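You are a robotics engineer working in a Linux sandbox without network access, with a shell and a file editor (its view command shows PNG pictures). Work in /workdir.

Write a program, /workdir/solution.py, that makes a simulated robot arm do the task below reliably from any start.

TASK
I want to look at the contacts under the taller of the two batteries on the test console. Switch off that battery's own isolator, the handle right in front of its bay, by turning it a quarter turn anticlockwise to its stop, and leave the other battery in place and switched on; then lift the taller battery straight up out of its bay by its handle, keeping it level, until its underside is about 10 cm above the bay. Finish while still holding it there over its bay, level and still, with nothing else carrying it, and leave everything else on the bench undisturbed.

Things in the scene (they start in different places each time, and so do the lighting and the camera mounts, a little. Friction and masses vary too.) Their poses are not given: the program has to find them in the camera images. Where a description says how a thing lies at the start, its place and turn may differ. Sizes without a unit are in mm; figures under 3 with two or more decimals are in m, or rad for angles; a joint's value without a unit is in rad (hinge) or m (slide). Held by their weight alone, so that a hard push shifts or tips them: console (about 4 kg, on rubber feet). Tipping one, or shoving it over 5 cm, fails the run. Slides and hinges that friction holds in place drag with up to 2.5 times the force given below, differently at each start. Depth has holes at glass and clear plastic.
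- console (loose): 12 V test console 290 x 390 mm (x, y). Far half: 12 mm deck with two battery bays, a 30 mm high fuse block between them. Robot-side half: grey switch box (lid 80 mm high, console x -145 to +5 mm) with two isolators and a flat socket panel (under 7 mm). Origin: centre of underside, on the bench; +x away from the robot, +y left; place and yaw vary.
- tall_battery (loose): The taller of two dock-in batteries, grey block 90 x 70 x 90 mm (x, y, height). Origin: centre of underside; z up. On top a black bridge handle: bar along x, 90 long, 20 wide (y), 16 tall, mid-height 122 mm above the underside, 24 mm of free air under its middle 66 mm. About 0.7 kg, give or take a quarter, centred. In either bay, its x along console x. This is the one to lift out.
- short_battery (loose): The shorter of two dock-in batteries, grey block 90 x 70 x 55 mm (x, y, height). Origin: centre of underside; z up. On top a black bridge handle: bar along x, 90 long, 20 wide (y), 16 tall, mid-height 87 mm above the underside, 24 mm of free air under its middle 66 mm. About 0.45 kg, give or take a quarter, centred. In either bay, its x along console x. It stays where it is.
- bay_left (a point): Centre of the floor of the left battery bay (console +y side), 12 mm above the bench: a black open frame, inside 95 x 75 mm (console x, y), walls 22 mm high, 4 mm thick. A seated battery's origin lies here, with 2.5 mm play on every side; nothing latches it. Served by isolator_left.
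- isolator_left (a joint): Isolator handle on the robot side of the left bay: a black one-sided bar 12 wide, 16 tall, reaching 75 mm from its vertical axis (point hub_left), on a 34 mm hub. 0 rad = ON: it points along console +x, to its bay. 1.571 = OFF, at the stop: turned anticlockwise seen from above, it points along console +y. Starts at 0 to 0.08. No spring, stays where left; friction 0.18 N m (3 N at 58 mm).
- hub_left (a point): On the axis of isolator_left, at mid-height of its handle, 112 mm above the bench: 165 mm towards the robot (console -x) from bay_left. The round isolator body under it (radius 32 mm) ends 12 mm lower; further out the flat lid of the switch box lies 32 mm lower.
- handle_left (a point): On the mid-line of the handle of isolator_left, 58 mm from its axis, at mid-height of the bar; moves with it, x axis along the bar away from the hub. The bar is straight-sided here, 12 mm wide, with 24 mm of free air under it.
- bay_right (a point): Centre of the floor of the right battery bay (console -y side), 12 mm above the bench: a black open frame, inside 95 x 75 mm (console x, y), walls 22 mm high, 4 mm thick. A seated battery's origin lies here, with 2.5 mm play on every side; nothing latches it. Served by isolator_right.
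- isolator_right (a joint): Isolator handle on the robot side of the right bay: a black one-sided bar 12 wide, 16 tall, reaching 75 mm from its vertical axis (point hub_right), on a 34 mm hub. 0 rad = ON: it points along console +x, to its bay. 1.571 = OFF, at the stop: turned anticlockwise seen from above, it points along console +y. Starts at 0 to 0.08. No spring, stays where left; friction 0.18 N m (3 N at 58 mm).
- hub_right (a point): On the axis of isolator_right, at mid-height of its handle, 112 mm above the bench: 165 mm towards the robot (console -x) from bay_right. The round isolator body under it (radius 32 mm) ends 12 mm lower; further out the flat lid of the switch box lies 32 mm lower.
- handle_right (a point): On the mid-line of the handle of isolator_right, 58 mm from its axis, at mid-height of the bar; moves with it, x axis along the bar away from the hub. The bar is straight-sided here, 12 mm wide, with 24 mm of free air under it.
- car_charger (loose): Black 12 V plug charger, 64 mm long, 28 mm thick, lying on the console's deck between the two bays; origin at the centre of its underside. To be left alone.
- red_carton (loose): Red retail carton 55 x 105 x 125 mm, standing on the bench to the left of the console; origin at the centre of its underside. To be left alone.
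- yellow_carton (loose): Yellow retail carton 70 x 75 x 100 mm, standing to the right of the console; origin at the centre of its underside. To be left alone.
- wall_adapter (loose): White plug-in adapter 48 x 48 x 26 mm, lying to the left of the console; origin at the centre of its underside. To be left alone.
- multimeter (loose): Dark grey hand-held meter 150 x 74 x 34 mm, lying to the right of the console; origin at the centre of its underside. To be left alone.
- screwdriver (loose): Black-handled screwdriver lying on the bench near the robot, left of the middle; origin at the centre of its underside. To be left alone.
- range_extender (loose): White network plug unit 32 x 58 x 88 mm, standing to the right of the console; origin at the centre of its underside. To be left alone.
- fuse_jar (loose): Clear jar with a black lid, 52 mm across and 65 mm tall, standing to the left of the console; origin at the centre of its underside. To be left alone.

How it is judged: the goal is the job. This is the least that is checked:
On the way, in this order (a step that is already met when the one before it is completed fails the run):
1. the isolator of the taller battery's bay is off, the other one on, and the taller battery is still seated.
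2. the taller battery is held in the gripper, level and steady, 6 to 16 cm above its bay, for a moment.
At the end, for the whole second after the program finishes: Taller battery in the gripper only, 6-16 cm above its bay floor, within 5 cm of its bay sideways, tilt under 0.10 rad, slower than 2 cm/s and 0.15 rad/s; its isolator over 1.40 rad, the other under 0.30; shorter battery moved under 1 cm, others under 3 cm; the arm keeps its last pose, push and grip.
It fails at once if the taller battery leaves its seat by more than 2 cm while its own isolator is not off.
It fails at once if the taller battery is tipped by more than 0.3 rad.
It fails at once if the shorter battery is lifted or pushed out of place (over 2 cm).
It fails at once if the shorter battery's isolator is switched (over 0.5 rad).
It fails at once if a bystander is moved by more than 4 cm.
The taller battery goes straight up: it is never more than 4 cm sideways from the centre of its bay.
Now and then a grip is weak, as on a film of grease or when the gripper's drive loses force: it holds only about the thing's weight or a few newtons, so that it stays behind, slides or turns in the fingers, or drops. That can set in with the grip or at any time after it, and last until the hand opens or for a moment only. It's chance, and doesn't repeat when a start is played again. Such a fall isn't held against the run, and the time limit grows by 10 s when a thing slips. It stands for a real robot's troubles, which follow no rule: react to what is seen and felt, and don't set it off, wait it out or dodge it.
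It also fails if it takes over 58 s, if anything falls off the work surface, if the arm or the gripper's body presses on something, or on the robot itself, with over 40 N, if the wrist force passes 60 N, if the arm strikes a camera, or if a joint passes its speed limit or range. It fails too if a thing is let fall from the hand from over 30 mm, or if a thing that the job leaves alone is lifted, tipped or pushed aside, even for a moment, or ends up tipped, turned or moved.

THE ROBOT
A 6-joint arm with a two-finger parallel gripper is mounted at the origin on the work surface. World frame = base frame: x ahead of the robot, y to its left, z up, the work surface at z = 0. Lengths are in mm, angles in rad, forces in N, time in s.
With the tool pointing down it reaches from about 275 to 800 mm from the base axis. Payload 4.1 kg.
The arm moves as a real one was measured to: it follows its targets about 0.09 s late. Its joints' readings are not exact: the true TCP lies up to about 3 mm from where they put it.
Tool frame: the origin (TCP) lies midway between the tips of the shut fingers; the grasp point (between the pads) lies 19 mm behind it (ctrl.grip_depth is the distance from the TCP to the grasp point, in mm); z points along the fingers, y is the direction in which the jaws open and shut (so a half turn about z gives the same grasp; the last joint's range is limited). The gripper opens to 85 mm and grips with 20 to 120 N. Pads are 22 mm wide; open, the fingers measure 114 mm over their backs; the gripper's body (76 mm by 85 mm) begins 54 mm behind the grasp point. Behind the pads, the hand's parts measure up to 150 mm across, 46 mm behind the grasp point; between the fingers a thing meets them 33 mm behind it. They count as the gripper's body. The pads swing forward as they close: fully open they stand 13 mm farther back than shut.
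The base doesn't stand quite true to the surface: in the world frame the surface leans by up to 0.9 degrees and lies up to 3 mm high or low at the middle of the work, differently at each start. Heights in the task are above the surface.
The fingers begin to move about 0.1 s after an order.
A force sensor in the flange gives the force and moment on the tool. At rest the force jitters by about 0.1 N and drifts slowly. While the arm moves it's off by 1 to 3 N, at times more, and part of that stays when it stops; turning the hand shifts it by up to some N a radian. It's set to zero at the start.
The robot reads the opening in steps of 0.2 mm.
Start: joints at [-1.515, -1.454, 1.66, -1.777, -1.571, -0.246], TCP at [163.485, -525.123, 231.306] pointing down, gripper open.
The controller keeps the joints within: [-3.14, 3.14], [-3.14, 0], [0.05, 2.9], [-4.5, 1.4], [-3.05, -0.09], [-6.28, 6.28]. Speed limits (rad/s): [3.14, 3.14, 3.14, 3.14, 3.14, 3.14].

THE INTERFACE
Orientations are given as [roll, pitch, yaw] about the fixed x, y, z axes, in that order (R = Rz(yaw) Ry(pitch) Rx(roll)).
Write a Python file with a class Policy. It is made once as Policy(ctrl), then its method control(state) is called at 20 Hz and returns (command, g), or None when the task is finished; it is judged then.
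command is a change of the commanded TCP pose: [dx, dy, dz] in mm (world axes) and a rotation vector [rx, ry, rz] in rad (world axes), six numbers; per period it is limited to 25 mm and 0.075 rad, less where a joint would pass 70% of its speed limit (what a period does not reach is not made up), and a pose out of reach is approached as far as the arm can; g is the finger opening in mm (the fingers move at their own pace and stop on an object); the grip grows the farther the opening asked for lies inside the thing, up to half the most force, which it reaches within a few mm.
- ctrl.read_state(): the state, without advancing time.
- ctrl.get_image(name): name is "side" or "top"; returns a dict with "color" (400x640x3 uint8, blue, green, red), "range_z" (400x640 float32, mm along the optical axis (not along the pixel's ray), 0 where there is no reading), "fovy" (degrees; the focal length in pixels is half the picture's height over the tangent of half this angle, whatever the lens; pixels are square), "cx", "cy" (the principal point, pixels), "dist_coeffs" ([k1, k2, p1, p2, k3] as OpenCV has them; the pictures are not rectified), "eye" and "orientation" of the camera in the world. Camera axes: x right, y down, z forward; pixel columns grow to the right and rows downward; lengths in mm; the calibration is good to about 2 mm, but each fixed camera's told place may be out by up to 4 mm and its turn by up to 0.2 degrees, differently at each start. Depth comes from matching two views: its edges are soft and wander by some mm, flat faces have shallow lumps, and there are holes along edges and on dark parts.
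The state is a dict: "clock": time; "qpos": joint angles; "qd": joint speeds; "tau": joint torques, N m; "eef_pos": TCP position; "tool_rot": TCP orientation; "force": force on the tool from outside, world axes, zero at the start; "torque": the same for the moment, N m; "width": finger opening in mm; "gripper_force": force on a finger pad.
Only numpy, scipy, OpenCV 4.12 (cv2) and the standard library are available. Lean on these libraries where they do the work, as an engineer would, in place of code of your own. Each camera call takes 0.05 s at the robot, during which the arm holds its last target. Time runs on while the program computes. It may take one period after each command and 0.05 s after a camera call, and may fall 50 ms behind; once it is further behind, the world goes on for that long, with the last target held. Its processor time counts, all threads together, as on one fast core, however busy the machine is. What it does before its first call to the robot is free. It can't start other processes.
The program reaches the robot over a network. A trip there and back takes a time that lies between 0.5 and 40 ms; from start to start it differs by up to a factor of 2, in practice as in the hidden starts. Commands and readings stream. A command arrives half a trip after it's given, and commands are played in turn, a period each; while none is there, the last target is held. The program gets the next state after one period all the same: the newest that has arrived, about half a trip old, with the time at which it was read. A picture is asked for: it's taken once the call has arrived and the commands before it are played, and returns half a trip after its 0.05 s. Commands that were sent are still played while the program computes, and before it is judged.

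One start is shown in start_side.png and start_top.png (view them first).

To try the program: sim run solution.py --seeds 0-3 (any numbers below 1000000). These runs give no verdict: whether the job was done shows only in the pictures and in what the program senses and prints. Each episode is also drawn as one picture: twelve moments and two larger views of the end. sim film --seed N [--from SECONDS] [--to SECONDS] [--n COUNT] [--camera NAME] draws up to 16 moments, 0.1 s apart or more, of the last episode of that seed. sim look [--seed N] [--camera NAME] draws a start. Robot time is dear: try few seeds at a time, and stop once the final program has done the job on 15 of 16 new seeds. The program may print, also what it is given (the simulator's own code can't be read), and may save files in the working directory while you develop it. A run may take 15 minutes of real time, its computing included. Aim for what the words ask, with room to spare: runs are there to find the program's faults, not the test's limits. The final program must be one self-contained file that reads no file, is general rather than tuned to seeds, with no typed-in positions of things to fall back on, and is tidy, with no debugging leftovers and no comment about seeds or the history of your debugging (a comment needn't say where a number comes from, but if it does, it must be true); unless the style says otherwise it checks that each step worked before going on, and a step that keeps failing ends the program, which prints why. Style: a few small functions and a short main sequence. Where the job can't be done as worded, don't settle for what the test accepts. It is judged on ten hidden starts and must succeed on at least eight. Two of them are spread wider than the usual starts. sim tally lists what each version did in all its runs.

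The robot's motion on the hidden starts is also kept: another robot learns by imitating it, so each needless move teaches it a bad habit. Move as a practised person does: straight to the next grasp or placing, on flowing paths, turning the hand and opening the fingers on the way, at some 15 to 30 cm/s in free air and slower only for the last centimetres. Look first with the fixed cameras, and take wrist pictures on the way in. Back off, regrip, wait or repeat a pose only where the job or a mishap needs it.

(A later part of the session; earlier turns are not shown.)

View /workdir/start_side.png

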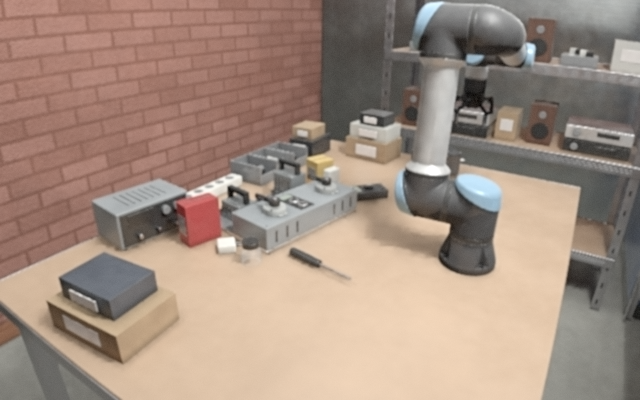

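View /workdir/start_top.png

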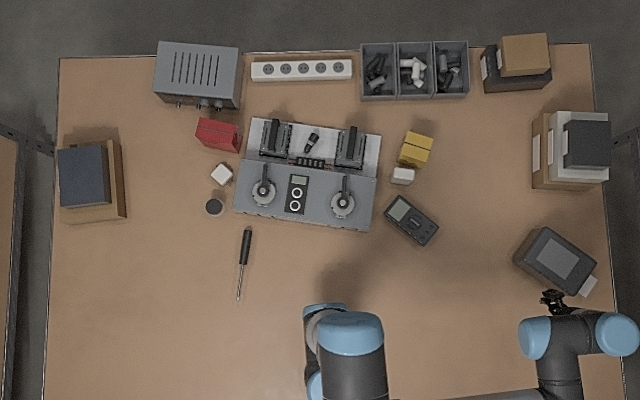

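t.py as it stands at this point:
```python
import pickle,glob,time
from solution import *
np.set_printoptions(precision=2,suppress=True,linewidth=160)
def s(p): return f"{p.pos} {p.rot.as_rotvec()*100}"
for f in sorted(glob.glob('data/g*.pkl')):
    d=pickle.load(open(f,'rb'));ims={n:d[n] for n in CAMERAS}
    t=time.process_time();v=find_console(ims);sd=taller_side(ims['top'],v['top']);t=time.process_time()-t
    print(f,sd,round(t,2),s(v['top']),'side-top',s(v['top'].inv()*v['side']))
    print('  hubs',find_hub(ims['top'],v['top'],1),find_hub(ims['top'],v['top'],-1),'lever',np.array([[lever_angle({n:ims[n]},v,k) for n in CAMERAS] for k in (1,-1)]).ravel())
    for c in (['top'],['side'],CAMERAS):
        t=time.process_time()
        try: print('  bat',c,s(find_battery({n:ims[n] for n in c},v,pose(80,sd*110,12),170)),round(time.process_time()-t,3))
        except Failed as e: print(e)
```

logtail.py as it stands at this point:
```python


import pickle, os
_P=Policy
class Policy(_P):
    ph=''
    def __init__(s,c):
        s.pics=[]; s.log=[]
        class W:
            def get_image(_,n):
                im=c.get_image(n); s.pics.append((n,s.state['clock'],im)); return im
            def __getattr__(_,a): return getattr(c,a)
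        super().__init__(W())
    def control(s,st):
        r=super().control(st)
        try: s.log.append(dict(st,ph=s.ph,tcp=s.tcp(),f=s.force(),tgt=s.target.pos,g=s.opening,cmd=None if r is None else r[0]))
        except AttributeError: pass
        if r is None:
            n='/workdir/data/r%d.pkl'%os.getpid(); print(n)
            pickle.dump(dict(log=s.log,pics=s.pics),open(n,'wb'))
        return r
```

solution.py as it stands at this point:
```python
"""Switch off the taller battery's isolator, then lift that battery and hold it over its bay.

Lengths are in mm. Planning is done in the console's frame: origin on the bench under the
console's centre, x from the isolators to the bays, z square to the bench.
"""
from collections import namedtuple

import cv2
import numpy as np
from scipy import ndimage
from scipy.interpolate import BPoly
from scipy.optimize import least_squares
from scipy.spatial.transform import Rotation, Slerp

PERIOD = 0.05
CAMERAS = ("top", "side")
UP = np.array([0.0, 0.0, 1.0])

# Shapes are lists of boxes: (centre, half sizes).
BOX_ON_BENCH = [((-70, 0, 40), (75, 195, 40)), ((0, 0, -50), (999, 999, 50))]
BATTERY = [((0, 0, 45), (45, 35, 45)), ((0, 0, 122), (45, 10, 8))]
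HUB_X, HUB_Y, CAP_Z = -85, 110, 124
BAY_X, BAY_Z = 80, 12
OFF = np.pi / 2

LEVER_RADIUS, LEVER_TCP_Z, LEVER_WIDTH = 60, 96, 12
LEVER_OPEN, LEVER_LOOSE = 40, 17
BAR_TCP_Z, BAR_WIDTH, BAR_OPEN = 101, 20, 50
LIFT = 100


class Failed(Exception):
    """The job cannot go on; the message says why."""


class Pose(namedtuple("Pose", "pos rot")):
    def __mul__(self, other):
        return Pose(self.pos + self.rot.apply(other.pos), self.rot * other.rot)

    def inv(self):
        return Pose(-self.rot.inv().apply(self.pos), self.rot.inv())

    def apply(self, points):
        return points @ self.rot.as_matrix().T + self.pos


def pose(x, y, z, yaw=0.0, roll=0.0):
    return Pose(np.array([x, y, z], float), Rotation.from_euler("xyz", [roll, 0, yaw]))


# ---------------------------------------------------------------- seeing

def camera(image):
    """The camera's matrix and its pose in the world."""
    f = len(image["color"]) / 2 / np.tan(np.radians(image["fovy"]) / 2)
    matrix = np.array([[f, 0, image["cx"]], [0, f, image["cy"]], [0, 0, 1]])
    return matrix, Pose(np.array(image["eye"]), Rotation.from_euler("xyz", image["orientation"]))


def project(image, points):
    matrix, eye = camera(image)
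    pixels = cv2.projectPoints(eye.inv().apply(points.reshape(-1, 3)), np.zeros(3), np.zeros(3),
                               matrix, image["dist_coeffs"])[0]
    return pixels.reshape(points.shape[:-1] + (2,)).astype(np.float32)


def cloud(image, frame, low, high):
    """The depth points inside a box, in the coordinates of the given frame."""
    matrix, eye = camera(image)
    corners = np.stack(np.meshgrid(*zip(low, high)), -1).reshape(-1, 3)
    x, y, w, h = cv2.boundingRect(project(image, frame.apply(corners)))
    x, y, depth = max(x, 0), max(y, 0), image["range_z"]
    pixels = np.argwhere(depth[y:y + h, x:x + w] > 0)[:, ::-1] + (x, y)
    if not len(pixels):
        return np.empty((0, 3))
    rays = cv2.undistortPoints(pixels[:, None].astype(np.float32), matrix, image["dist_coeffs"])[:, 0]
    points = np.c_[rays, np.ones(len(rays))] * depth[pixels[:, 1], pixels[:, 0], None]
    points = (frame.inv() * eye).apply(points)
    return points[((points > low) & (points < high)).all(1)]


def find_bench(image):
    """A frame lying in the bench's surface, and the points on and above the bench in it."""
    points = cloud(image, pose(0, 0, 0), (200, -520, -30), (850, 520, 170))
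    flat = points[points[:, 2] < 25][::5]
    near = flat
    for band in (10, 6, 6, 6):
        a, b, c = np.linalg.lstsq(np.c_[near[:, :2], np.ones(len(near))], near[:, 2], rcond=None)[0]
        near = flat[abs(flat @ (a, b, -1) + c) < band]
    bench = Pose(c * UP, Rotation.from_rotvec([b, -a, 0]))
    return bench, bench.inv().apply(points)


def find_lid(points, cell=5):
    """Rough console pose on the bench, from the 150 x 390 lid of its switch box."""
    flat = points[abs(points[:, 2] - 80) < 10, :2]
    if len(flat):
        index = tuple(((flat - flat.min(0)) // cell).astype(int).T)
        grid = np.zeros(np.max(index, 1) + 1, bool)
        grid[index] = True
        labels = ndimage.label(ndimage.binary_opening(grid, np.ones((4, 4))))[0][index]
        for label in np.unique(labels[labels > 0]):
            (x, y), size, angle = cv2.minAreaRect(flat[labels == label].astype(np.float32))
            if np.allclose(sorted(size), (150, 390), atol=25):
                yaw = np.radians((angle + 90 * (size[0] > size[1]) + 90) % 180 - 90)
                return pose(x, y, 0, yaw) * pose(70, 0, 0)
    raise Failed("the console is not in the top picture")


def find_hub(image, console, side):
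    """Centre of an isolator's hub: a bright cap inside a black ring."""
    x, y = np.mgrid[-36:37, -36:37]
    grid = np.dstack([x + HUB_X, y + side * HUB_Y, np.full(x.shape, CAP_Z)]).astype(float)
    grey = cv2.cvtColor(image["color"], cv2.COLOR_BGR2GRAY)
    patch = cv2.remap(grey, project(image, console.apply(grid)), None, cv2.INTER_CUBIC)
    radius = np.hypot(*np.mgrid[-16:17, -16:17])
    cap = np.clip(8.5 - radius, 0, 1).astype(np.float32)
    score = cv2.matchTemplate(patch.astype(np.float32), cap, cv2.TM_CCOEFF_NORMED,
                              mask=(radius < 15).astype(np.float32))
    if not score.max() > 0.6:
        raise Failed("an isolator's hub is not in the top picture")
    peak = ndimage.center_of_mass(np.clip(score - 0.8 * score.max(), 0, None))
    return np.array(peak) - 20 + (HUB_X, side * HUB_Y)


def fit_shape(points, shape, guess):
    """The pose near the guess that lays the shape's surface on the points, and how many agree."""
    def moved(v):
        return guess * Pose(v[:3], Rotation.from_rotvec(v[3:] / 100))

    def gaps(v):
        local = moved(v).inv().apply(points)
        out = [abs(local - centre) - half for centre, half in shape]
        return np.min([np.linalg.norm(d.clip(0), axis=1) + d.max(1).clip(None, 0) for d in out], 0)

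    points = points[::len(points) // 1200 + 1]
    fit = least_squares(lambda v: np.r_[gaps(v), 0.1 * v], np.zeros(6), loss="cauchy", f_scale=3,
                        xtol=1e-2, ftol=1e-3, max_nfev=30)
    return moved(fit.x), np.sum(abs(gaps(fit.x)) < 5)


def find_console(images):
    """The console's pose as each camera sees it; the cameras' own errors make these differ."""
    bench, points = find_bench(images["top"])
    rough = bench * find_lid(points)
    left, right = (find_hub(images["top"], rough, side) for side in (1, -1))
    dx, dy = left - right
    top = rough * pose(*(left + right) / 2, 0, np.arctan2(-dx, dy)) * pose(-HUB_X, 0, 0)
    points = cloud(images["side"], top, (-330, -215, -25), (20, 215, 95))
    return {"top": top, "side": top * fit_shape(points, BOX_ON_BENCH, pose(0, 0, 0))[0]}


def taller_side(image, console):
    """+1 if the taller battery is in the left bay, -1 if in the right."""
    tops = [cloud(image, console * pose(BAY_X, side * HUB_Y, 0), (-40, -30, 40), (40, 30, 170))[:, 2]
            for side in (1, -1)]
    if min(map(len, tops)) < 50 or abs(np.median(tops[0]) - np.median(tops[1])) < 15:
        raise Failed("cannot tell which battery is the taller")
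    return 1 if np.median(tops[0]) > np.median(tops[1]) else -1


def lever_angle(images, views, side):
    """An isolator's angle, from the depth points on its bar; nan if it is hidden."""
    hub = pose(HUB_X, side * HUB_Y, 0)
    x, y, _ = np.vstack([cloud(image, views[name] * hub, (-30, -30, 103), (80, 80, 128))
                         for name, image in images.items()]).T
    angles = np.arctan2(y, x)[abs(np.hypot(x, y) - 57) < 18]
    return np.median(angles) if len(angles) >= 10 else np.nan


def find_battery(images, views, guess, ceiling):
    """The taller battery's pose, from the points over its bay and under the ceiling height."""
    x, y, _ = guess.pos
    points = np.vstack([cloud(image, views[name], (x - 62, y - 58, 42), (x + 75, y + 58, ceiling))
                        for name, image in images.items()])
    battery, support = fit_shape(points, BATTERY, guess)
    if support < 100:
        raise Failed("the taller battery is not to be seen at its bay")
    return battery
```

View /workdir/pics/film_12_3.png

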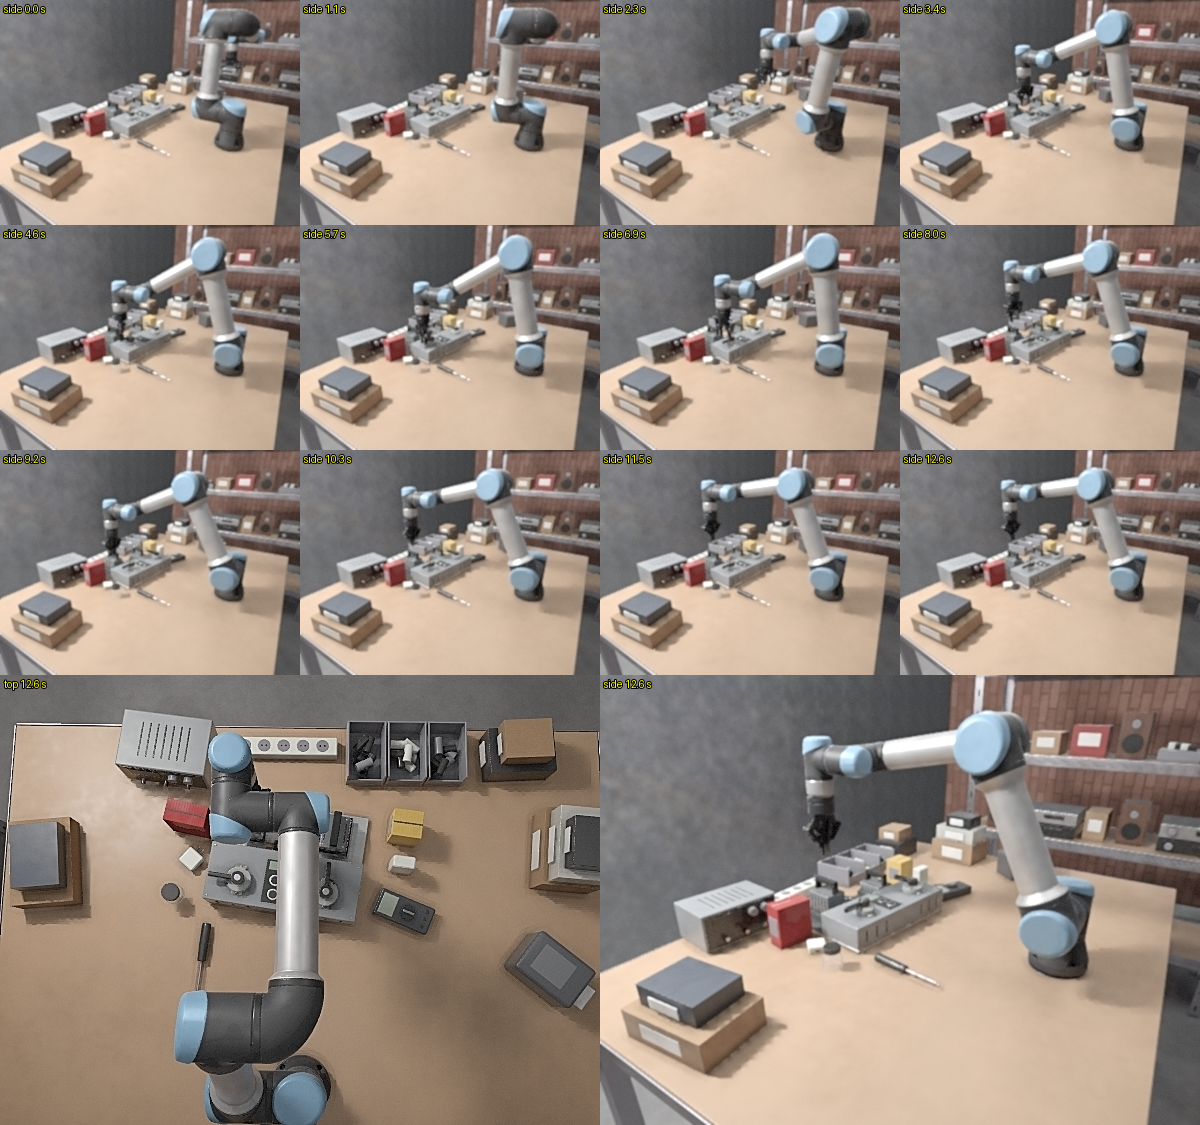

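```bash
cd /workdir; cat > solution.py <<'E'
"""Switch off the taller battery's isolator, then lift that battery and hold it over its bay.

Lengths are in mm. Moves are planned in the console's frame: origin on the bench under the
console's centre, x from the isolators to the bays, z square to the bench.
"""
from collections import namedtuple

import cv2
import numpy as np
from scipy import ndimage
from scipy.interpolate import BPoly
from scipy.optimize import least_squares
from scipy.spatial.transform import Rotation, Slerp

PERIOD = 0.05
UP = np.array([0.0, 0.0, 1.0])

# The console. A shape is a list of boxes: (centre, half sizes).
BOX_ON_BENCH = [((-70, 0, 40), (75, 195, 40)), ((0, 0, -50), (999, 999, 50))]
BATTERY = [((0, 0, 45), (45, 35, 45)), ((0, 0, 122), (45, 10, 8))]
HUB_X, BAY_X, BAY_Y, BAY_Z, CAP_Z = -85, 80, 110, 12, 124
LEVER_WIDTH, BAR_WIDTH, OFF = 12, 20, np.pi / 2

# The hand.
OPEN, LOOSE = 44, 17                # finger openings: to go round a handle, to guide the lever
LEVER_RADIUS, LEVER_TCP_Z = 60, 96  # from the hub, above the bench
BAR_TCP_Z = 101                     # above the battery's underside
TRAVEL_Z = 200                      # height of the curves' control points
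FIRM_GRIP = 45                      # N on a pad
LIFT = 100


class Failed(Exception):
    """The job cannot go on; the message says why."""


class Pose(namedtuple("Pose", "pos rot")):
    def __mul__(self, other):
        return Pose(self.apply(other.pos), self.rot * other.rot)

    def inv(self):
        return Pose(-self.rot.inv().apply(self.pos), self.rot.inv())

    def apply(self, points):
        return points @ self.rot.as_matrix().T + self.pos


def pose(x=0, y=0, z=0, roll=0, pitch=0, yaw=0):
    return Pose(np.array([x, y, z], float), Rotation.from_euler("xyz", [roll, pitch, yaw]))


# ---------------------------------------------------------------- seeing

def camera(image):
    """The camera's matrix and its pose in the world."""
    f = len(image["color"]) / 2 / np.tan(np.radians(image["fovy"]) / 2)
    matrix = np.array([[f, 0, image["cx"]], [0, f, image["cy"]], [0, 0, 1]])
    return matrix, pose(*image["eye"], *image["orientation"])


def project(image, points):
    """The pixels at which world points appear."""
    matrix, eye = camera(image)
    pixels = cv2.projectPoints(eye.inv().apply(points.reshape(-1, 3)), np.zeros(3), np.zeros(3),
                               matrix, image["dist_coeffs"])[0]
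    return pixels.reshape(points.shape[:-1] + (2,)).astype(np.float32)


def cloud(image, frame, low, high):
    """The depth points inside a box, in the coordinates of the given frame."""
    matrix, eye = camera(image)
    corners = np.stack(np.meshgrid(*zip(low, high)), -1).reshape(-1, 3)
    x, y, w, h = cv2.boundingRect(project(image, frame.apply(corners)))
    x, y, depth = max(x, 0), max(y, 0), image["range_z"]
    pixels = np.argwhere(depth[y:y + h, x:x + w] > 0)[:, ::-1] + (x, y)
    if not len(pixels):
        return np.empty((0, 3))
    rays = cv2.undistortPoints(pixels[:, None].astype(np.float32), matrix, image["dist_coeffs"])
    points = np.c_[rays[:, 0], np.ones(len(rays))] * depth[pixels[:, 1], pixels[:, 0], None]
    points = (frame.inv() * eye).apply(points)
    return points[((points > low) & (points < high)).all(1)]


def fit_shape(points, shape, guess):
    """The pose near the guess that lays the shape's surface on the points."""
    def moved(v):
        return guess * Pose(v[:3], Rotation.from_rotvec(v[3:] / 100))

    def gaps(v):
        local = moved(v).inv().apply(points)
        out = [abs(local - centre) - half for centre, half in shape]
        return np.min([np.linalg.norm(d.clip(0), axis=1) + d.max(1).clip(None, 0) for d in out], 0)

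    points = points[::len(points) // 1200 + 1]
    fit = least_squares(lambda v: np.r_[gaps(v), 0.1 * v], np.zeros(6), loss="cauchy", f_scale=3,
                        xtol=1e-2, ftol=1e-3, max_nfev=30)
    return moved(fit.x)


def find_bench(points):
    """A frame lying in the bench's surface."""
    near = flat = points[points[:, 2] < 25][::5]
    for band in (10, 6, 6, 6):
        a, b, c = np.linalg.lstsq(np.c_[near[:, :2], np.ones(len(near))], near[:, 2], rcond=None)[0]
        near = flat[abs(flat @ (a, b, -1) + c) < band]
    return pose(z=c, roll=b, pitch=-a)


def find_lid(points, cell=8):
    """Rough console pose on the bench: where the switch box's lid covers most points 80 mm up."""
    corner = points[:, :2].min(0)
    index = ((points[:, :2] - corner) // cell).astype(int)
    grid = np.zeros(index.max(0) + 1, np.float32)
    grid[tuple(index[abs(points[:, 2] - 80) < 8].T)] = 1
    x, y = np.mgrid[-27:28, -27:28] * cell
    yaws, cover = np.arange(-1.2, 1.2, 0.05), []
    for c, s in zip(np.cos(yaws), np.sin(yaws)):
        lid = (abs(c * x + s * y) < 75) & (abs(c * y - s * x) < 195)
        cover.append(cv2.filter2D(grid, -1, lid / lid.sum(), borderType=cv2.BORDER_CONSTANT))
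    if np.max(cover) < 0.7:
        raise Failed("the console is not in the top picture")
    k, *at = np.unravel_index(np.argmax(cover), np.shape(cover))
    return pose(*corner + (np.array(at) + 0.5) * cell, yaw=yaws[k]) * pose(x=70)


def find_hub(image, console, side):
    """Centre of an isolator's hub: a bright cap inside a black ring."""
    x, y = np.mgrid[-36:37, -36:37]
    grid = np.dstack([x + HUB_X, y + side * BAY_Y, np.full(x.shape, CAP_Z)])
    grey = cv2.cvtColor(image["color"], cv2.COLOR_BGR2GRAY).astype(np.float32)
    patch = cv2.remap(grey, project(image, console.apply(grid)), None, cv2.INTER_CUBIC)
    radius = np.hypot(*np.mgrid[-16:17, -16:17]).astype(np.float32)
    score = cv2.matchTemplate(patch, np.clip(8.5 - radius, 0, 1), cv2.TM_CCOEFF_NORMED,
                              mask=np.float32(radius < 15))
    if not score.max() > 0.6:
        raise Failed("an isolator's hub is not in the top picture")
    peak = ndimage.center_of_mass(np.clip(score - 0.8 * score.max(), 0, None))
    return np.array(peak) - 20 + (HUB_X, side * BAY_Y)


def find_console(images):
    """The console's pose as each camera sees it; the cameras' own errors make these differ."""
    points = cloud(images["top"], pose(), (200, -550, -30), (850, 550, 170))
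    bench = find_bench(points)
    rough = bench * find_lid(bench.inv().apply(points))
    left, right = (find_hub(images["top"], rough, side) for side in (1, -1))
    dx, dy = left - right
    top = rough * pose(*(left + right) / 2, yaw=np.arctan2(-dx, dy)) * pose(x=-HUB_X)
    points = cloud(images["side"], top, (-330, -215, -25), (20, 215, 95))
    return {"top": top, "side": top * fit_shape(points, BOX_ON_BENCH, pose())}


def taller_side(image, console):
    """+1 if the taller battery is in the left bay, -1 if in the right."""
    left, right = (cloud(image, console * pose(BAY_X, side * BAY_Y), (-40, -30, 40), (40, 30, 170))
                   for side in (1, -1))
    if min(len(left), len(right)) < 50:
        raise Failed("a bay has no battery in the top picture")
    return 1 if np.median(left[:, 2]) > np.median(right[:, 2]) else -1


def lever_angle(images, views, side):
    """An isolator's angle, from the first camera that sees its bar; nan if none does."""
    for name, image in images.items():
        hub = views[name] * pose(HUB_X, side * BAY_Y)
        x, y, _ = cloud(image, hub, (-30, -30, 103), (80, 80, 128)).T
        angles = np.arctan2(y, x)[abs(np.hypot(x, y) - 57) < 18]
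        if len(angles) >= 20:
            return np.median(angles)
    return np.nan


def find_battery(image, console, side, ceiling):
    """The battery's pose, from the points over its bay and under the ceiling height."""
    bay = pose(BAY_X, side * BAY_Y)
    points = cloud(image, console * bay, (-65, -60, 42), (75, 60, ceiling))
    top = points[(abs(points[:, :2]) < (33, 25)).all(1), 2]
    if len(top) < 10 or len(points) < 100:
        raise Failed("the taller battery is not to be seen at its bay")
    return bay * fit_shape(points, BATTERY, pose(z=np.median(top) - 90))


def is_seated(battery):
    """Whether it stands in its bay, not on the walls; judged at its top, which is seen best."""
    return battery.apply(90 * UP)[2] < BAY_Z + 97 and battery.rot.apply(UP)[2] > np.cos(0.15)


# ---------------------------------------------------------------- moving

def timing(points, speed, least_time, acceleration=600):
    """The path parameter for each period: from rest to rest, slowly over the last centimetres."""
    lengths = np.linalg.norm(np.diff(points, axis=0), axis=1) + 1e-6
    distance = np.r_[0, np.cumsum(lengths)]
    limit = np.r_[0, np.minimum(speed, 50 + 3 * (distance[-1] - distance[1:-1])), 0]
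    speeds = np.sqrt(np.min(limit ** 2 + 2 * acceleration * abs(distance[:, None] - distance), 1))
    times = np.r_[0, np.cumsum(2 * lengths / (speeds[1:] + speeds[:-1]))]
    count = int(max(times[-1], least_time) / PERIOD) + 1
    return np.interp(np.linspace(0, times[-1], count + 1)[1:], times, np.linspace(0, 1, len(times)))


class Arm:
    """The arm in the console's frame. Its moves are generators of commands, one per period."""

    def __init__(self, state, console):
        self.state, self.to_console = state, console.inv()
        self.target = self.to_console * pose(*state["eef_pos"], *state["tool_rot"])
        self.opening = OPEN

    def tcp(self):
        return self.to_console.apply(np.array(self.state["eef_pos"]))

    def felt(self, key):
        return self.to_console.rot.apply(self.state[key])

    def holds_bar(self):
        return self.state["width"] > BAR_WIDTH - 3

    def grip_weak(self):
        return self.state["gripper_force"] < FIRM_GRIP or not self.holds_bar()

    def step(self, target):
        change = [target.pos - self.target.pos, (target.rot * self.target.rot.inv()).as_rotvec()]
        self.target = target
        yield self.to_console.rot.inv().apply(change).ravel(), self.opening

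    def hold(self, seconds, stop=lambda: False):
        for _ in range(round(seconds / PERIOD)):
            if stop():
                return
            yield from self.step(self.target)

    def glide(self, goal, via=(), speed=280, stop=lambda: False):
        """Follow a Bezier curve, turning on the way. Returns False if stop() halted the arm."""
        curve = BPoly(np.array([self.target.pos, *via, goal.pos])[:, None], [0, 1])
        slerp = Slerp([0, 1], Rotation.concatenate([self.target.rot, goal.rot]))
        angle = (goal.rot * self.target.rot.inv()).magnitude()
        path = curve(timing(curve(np.linspace(0, 1, 200)), speed, least_time=1.25 * angle))
        for i, point in enumerate(path, 1):
            if stop():
                yield from self.step(Pose(self.tcp().clip(self.target.pos - 14, self.target.pos + 14),
                                          self.target.rot))
                return False
            t = min(i / len(path) / 0.85, 1)
            yield from self.step(Pose(point, slerp(min(t * t * (3 - 2 * t), 1))))
        return True

    def reach(self, goal):
        """Bring the open fingers down round a handle, arching over whatever lies between."""
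        self.opening = OPEN
        start, rest = self.target.pos, self.felt("force")[2]
        via = []
        if np.linalg.norm((goal.pos - start)[:2]) > 8:
            via = 2 * [np.r_[start[:2], max(start[2], TRAVEL_Z)]]
            via += 2 * [goal.pos - goal.rot.apply(UP) * (TRAVEL_Z - goal.pos[2])]
        if not (yield from self.glide(goal, via, stop=lambda: self.felt("force")[2] > rest + 15)):
            yield from self.glide(pose(z=30) * self.target)
            raise Failed("the fingers met something on the way down to a handle")

    def release(self):
        self.opening = OPEN
        yield from self.hold(0.6, stop=lambda: self.state["width"] > BAR_WIDTH + 5)


# ---------------------------------------------------------------- the job

def turn_off(arm, side, angle):
    """Turn the isolator to its stop; returns by how much the stop lay off along console x.

    The fingers stay a little wider than the bar, so that an error in the hub's place lets the
    bar slide between them instead of dragging the console.
    """
    def on_lever(a):
        return pose(HUB_X, side * BAY_Y, yaw=a) * pose(LEVER_RADIUS, 0, LEVER_TCP_Z, roll=np.pi)

    yield from arm.reach(on_lever(angle))
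    start, rate, drag = angle, 0, []
    while angle < OFF + 0.3:
        rate = min(rate + 0.2, 1.2, max(0.3, 4 * (OFF - angle)))
        angle += rate * PERIOD
        arm.opening = np.interp(angle - start, [0, 0.4], [OPEN, LOOSE])
        yield from arm.step(on_lever(angle))
        drag.append(arm.state["gripper_force"])
        if drag[-1] > 12 or (angle > OFF - 0.2 and drag[-1] > np.median(drag[-15:]) + 1.5):
            break
    offset = arm.tcp()[0] + (LOOSE - LEVER_WIDTH) / 2 - HUB_X
    arm.opening = OPEN
    yield from arm.hold(0.15)
    return offset if abs(offset) < 10 else 0


def take_hold(arm, grasp):
    """Close on the battery's bar, yielding to the pad that touches first so as to centre on it."""
    yield from arm.reach(grasp)
    rest, jaws = arm.felt("torque"), grasp.rot.apply([0, 1, 0])
    for arm.opening in np.arange(OPEN - 5, 0, -2.5):
        yield from arm.step(grasp)
        push = np.cross(UP, arm.felt("torque") - rest) @ jaws
        if abs(push) > 0.3 or arm.state["width"] < BAR_WIDTH:
            break
    arm.opening = 0
    yield from arm.glide(grasp * pose(y=np.sign(push) * max(arm.state["width"] - BAR_WIDTH + 1, 0) / 2))
    yield from arm.hold(0.4, stop=lambda: not arm.grip_weak())


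def set_down(arm, battery, empty_force):
    """Lower a slipping battery into its bay, creeping from just above the walls until it stands."""
    def stands():
        return arm.felt("force")[2] > empty_force + 3 or not arm.holds_bar()

    above_walls = battery.pos[2] - BAY_Z - 28
    if above_walls < 0 or (yield from arm.glide(pose(z=-above_walls) * arm.target, speed=150, stop=stands)):
        rest_of_way = BAY_Z + BAR_TCP_Z - arm.target.pos[2]
        yield from arm.glide(pose(z=rest_of_way) * arm.target, speed=25, stop=stands)


class Policy:
    def __init__(self, ctrl):
        self.ctrl, self.arm = ctrl, None
        self.job = self.run()

    def control(self, state):
        if self.arm:
            self.arm.state = state
        try:
            return next(self.job, None)
        except Failed as reason:
            print("Stopped:", reason)
            return None

    def look(self):
        return {name: self.ctrl.get_image(name) for name in ("top", "side")}

    def see_battery(self):
        """The taller battery, from the side: the wrist hides it from the top camera."""
        image = self.ctrl.get_image("side")
        self.arm.state = self.ctrl.read_state()
        return find_battery(image, self.views["side"], self.side, self.arm.tcp()[2] - 2)

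    def isolate_and_grip(self):
        """Switch off and take hold of the battery; both isolators are checked before any lift."""
        angle = 0.04
        for _ in range(3):
            offset = yield from turn_off(self.arm, self.side, angle)
            seat = pose(BAY_X + offset, self.side * BAY_Y, BAY_Z)
            yield from take_hold(self.arm, seat * pose(z=BAR_TCP_Z, roll=np.pi))
            images = self.look()
            angle, other = (lever_angle(images, self.views, s) for s in (self.side, -self.side))
            if other > 0.3:
                raise Failed("the shorter battery's isolator is not on")
            if np.isnan(angle):
                raise Failed("the taller battery's isolator is hidden from both cameras")
            if angle > OFF - 0.13:
                return
            yield from self.arm.release()
        raise Failed("the isolator does not turn to its stop")

    def lift(self, goal):
        """Raise the battery; True once it hangs firm and level, False if it needs a new grip."""
        arm, empty_force = self.arm, self.arm.felt("force")[2]
        if arm.grip_weak():
            return False
        for _ in range(4):
            via = [np.r_[arm.target.pos[:2], (arm.target.pos[2] + goal.pos[2]) / 2]]
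            arrived = yield from arm.glide(goal, via, speed=130, stop=arm.grip_weak)
            if arrived:
                yield from arm.hold(0.3, stop=arm.grip_weak)
            if not arm.holds_bar():
                return False
            battery = self.see_battery()
            slid = arm.tcp()[2] - battery.apply(BAR_TCP_Z * UP)[2]
            pitch = battery.rot.as_euler("xyz")[1]
            yield from arm.hold(PERIOD)
            if arm.grip_weak() or slid > 10:
                break
            if arrived and abs(pitch) < 0.07:
                return True
            if arrived:
                goal = Pose(goal.pos, pose(pitch=-pitch).rot * goal.rot)
        yield from set_down(arm, battery, empty_force)
        return False

    def run(self):
        images = self.look()
        self.views = find_console(images)
        top, side = self.views["top"], self.views["side"]
        self.side = taller_side(images["top"], top)
        self.arm = Arm(self.ctrl.read_state(), Pose((top.pos + side.pos) / 2, top.rot))

        yield from self.isolate_and_grip()
        seated_grasp, regrips = self.arm.target, 0
        while not (yield from self.lift(pose(z=LIFT) * seated_grasp)):
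            regrips += 1
            if regrips > 4:
                raise Failed("the battery keeps slipping")
            print("The grip gave way; taking hold again.")
            yield from self.arm.release()
            battery = self.see_battery()
            grasp = seated_grasp if is_seated(battery) else battery * pose(z=BAR_TCP_Z, roll=np.pi)
            yield from take_hold(self.arm, grasp)
        print("Done: the isolator is off and the taller battery is held over its bay.")
E
cat > t.py <<'E'
import pickle,glob,time
from solution import *
np.set_printoptions(precision=2,suppress=True,linewidth=160)
def s(p): return f"{p.pos} {p.rot.as_rotvec()*100}"
for f in sorted(glob.glob('data/g*.pkl')):
    d=pickle.load(open(f,'rb'));ims={n:d[n] for n in ('top','side')}
    t=time.process_time();v=find_console(ims);sd=taller_side(ims['top'],v['top']);t=time.process_time()-t
    b=find_battery(ims['side'],v['side'],sd,111)
    print(f,sd,round(t,2),s(v['top']),'bat',s(b),b.apply(90*UP),is_seated(b),[round(lever_angle(ims,v,k),2) for k in(1,-1)])
for f in sorted(glob.glob('data/r*.pkl')):
    p=[x[2] for x in pickle.load(open(f,'rb'))['pics']]
    v=find_console(dict(top=p[0],side=p[1]));sd=taller_side(p[0],v['top'])
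    for i,c in((3,111),(5,210)):
        b=find_battery(p[i],v['side'],sd,c);print(f,s(b),b.apply(90*UP),is_seated(b))
E
OMP_NUM_THREADS=1 OPENBLAS_NUM_THREADS=1 python3 t.py
cat > logtail.py <<'E'


import pickle, os
np.set_printoptions(precision=2,suppress=True)
def _wrap(name):
    f=globals()[name]
    def g(*a):
        r=f(*a)
        if isinstance(r,Pose): print(name,r.pos,r.rot.as_rotvec())
        elif isinstance(r,dict): print(name,r['top'].pos,r['top'].rot.as_rotvec(),r['side'].pos-r['top'].pos)
        else: print(name,np.round(r,3))
        return r
    globals()[name]=g
for _n in ('find_console','find_battery','lever_angle','taller_side'): _wrap(_n)
_P=Policy
class Policy(_P):
    def __init__(s,c):
        s.pics=[]; s.log=[]; s.t=0
        class W:
            def get_image(_,n):
                im=c.get_image(n); s.pics.append((n,s.t,im)); return im
            def __getattr__(_,a): return getattr(c,a)
        super().__init__(W())
    def tweak(s,st,r): return r
    def control(s,st):
        s.t=st['clock']
        r=super().control(st)
        g=s.job; ph=[]
        while g is not None and hasattr(g,'gi_code'): ph.append(g.gi_code.co_name); g=g.gi_yieldfrom
        ph='/'.join(p for p in ph[1:-1] if p!='isolate_and_grip')
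        s.phase=ph
        r=s.tweak(st,r)
        a=s.arm
        if a: s.log.append(dict(st,ph=ph,tcp=a.tcp(),f=a.felt('force'),tgt=a.target.pos,g=a.opening,cmd=None if r is None else r[0]))
        if r is None:
            n='/workdir/data/r%d.pkl'%os.getpid(); print(n,'end',a.tcp(),'w',st['width'],'gf',round(st['gripper_force'],1),'Fz',round(a.felt('force')[2],1))
            pickle.dump(dict(log=s.log,pics=s.pics),open(n,'wb'))
        return r
E
```

```text
data/g0_872.pkl 1 0.44 [580.67  38.46   2.41] [  0.18  -1.3  -14.95] bat [ 79.7  109.17   9.88] [-0.36  1.61  0.01] [ 81.14 109.5   99.87] True [np.float64(0.04), np.float64(0.06)]
data/g1_874.pkl -1 0.36 [582.56 -44.25  -0.63] [ 1.13 -0.3   4.39] bat [  73.1  -108.39   11.41] [1.95 6.79 4.32] [  79.24 -110.01  101.19] True [np.float64(-0.05), np.float64(0.07)]
data/g2_870.pkl 1 0.33 [ 588.96 -141.63    2.35] [  0.65   0.22 -17.08] bat [ 75.17 110.9    8.53] [0.89 3.48 0.61] [ 78.3  110.11  98.48] True [np.float64(-0.04), np.float64(0.05)]
data/g3_875.pkl -1 0.39 [ 591.56 -104.64   -2.21] [ 0.08  1.27 -8.74] bat [  75.2  -116.87    9.06] [-3.84  6.31 -3.51] [  80.93 -113.52   98.82] True [np.float64(0.06), np.float64(0.02)]
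data/g4_1403.pkl -1 0.4 [540.9  -33.56  -1.41] [ -0.31   0.84 -17.02] bat [  79.86 -103.71    7.65] [ 5.79 -1.83 -2.49] [  78.16 -108.89   97.48] True [np.float64(0.02), np.float64(-0.01)]
data/g5_1412.pkl 1 0.42 [557.51 107.21   7.38] [ 1.16 -0.82 -4.44] bat [ 81.48 111.53  11.74] [0.63 0.15 0.07] [ 81.62 110.96 101.74] True [np.float64(0.05), np.float64(0.05)]
data/g6_1406.pkl 1 0.41 [581.38  -0.81  -3.24] [ 1.26 -0.03 -8.6 ] bat [ 75.99 108.54  11.37] [ 0.02  4.28 -1.62] [ 79.84 108.49 101.29] True [np.float64(0.03), np.float64(-0.0)]
data/g7_1409.pkl -1 0.41 [583.65 -11.67  -0.94] [  0.03   0.83 -10.19] bat [  77.48 -112.47    9.86] [ 0.33 -0.14 -5.92] [  77.34 -112.76   99.86] True [np.float64(0.0), np.float64(0.07)]
data/r2048.pkl [ 69.84 109.61  10.28] [0.17 9.47 0.76] [ 78.35 109.49  99.88] True
data/r2048.pkl [ 77.96 111.06 112.87] [ 0.73 -1.75 -1.46] [ 76.38 110.41 202.85] False
data/r2050.pkl [  74.73 -115.7    11.07] [-7.96  4.18 -0.76] [  78.52 -108.56  100.71] True
data/r2050.pkl [  77.27 -109.06  112.41] [-1.74  0.23  4.92] [  77.44 -107.49  202.4 ] False
data/r2051.pkl [  74.65 -108.36   13.92] [-0.05  4.92  3.49] [  79.08 -108.24  103.82] True
data/r2051.pkl [  77.26 -110.03  112.2 ] [-1.04  0.94  0.31] [  78.1  -109.1   202.19] False
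data/r2053.pkl [ 76.41 105.78  11.78] [-4.06  2.95 -1.  ] [ 79.09 109.42 101.67] True
data/r2053.pkl [ 79.33 107.96   9.94] [ 0.24  1.22 -0.64] [ 80.43 107.74  99.93] True
```

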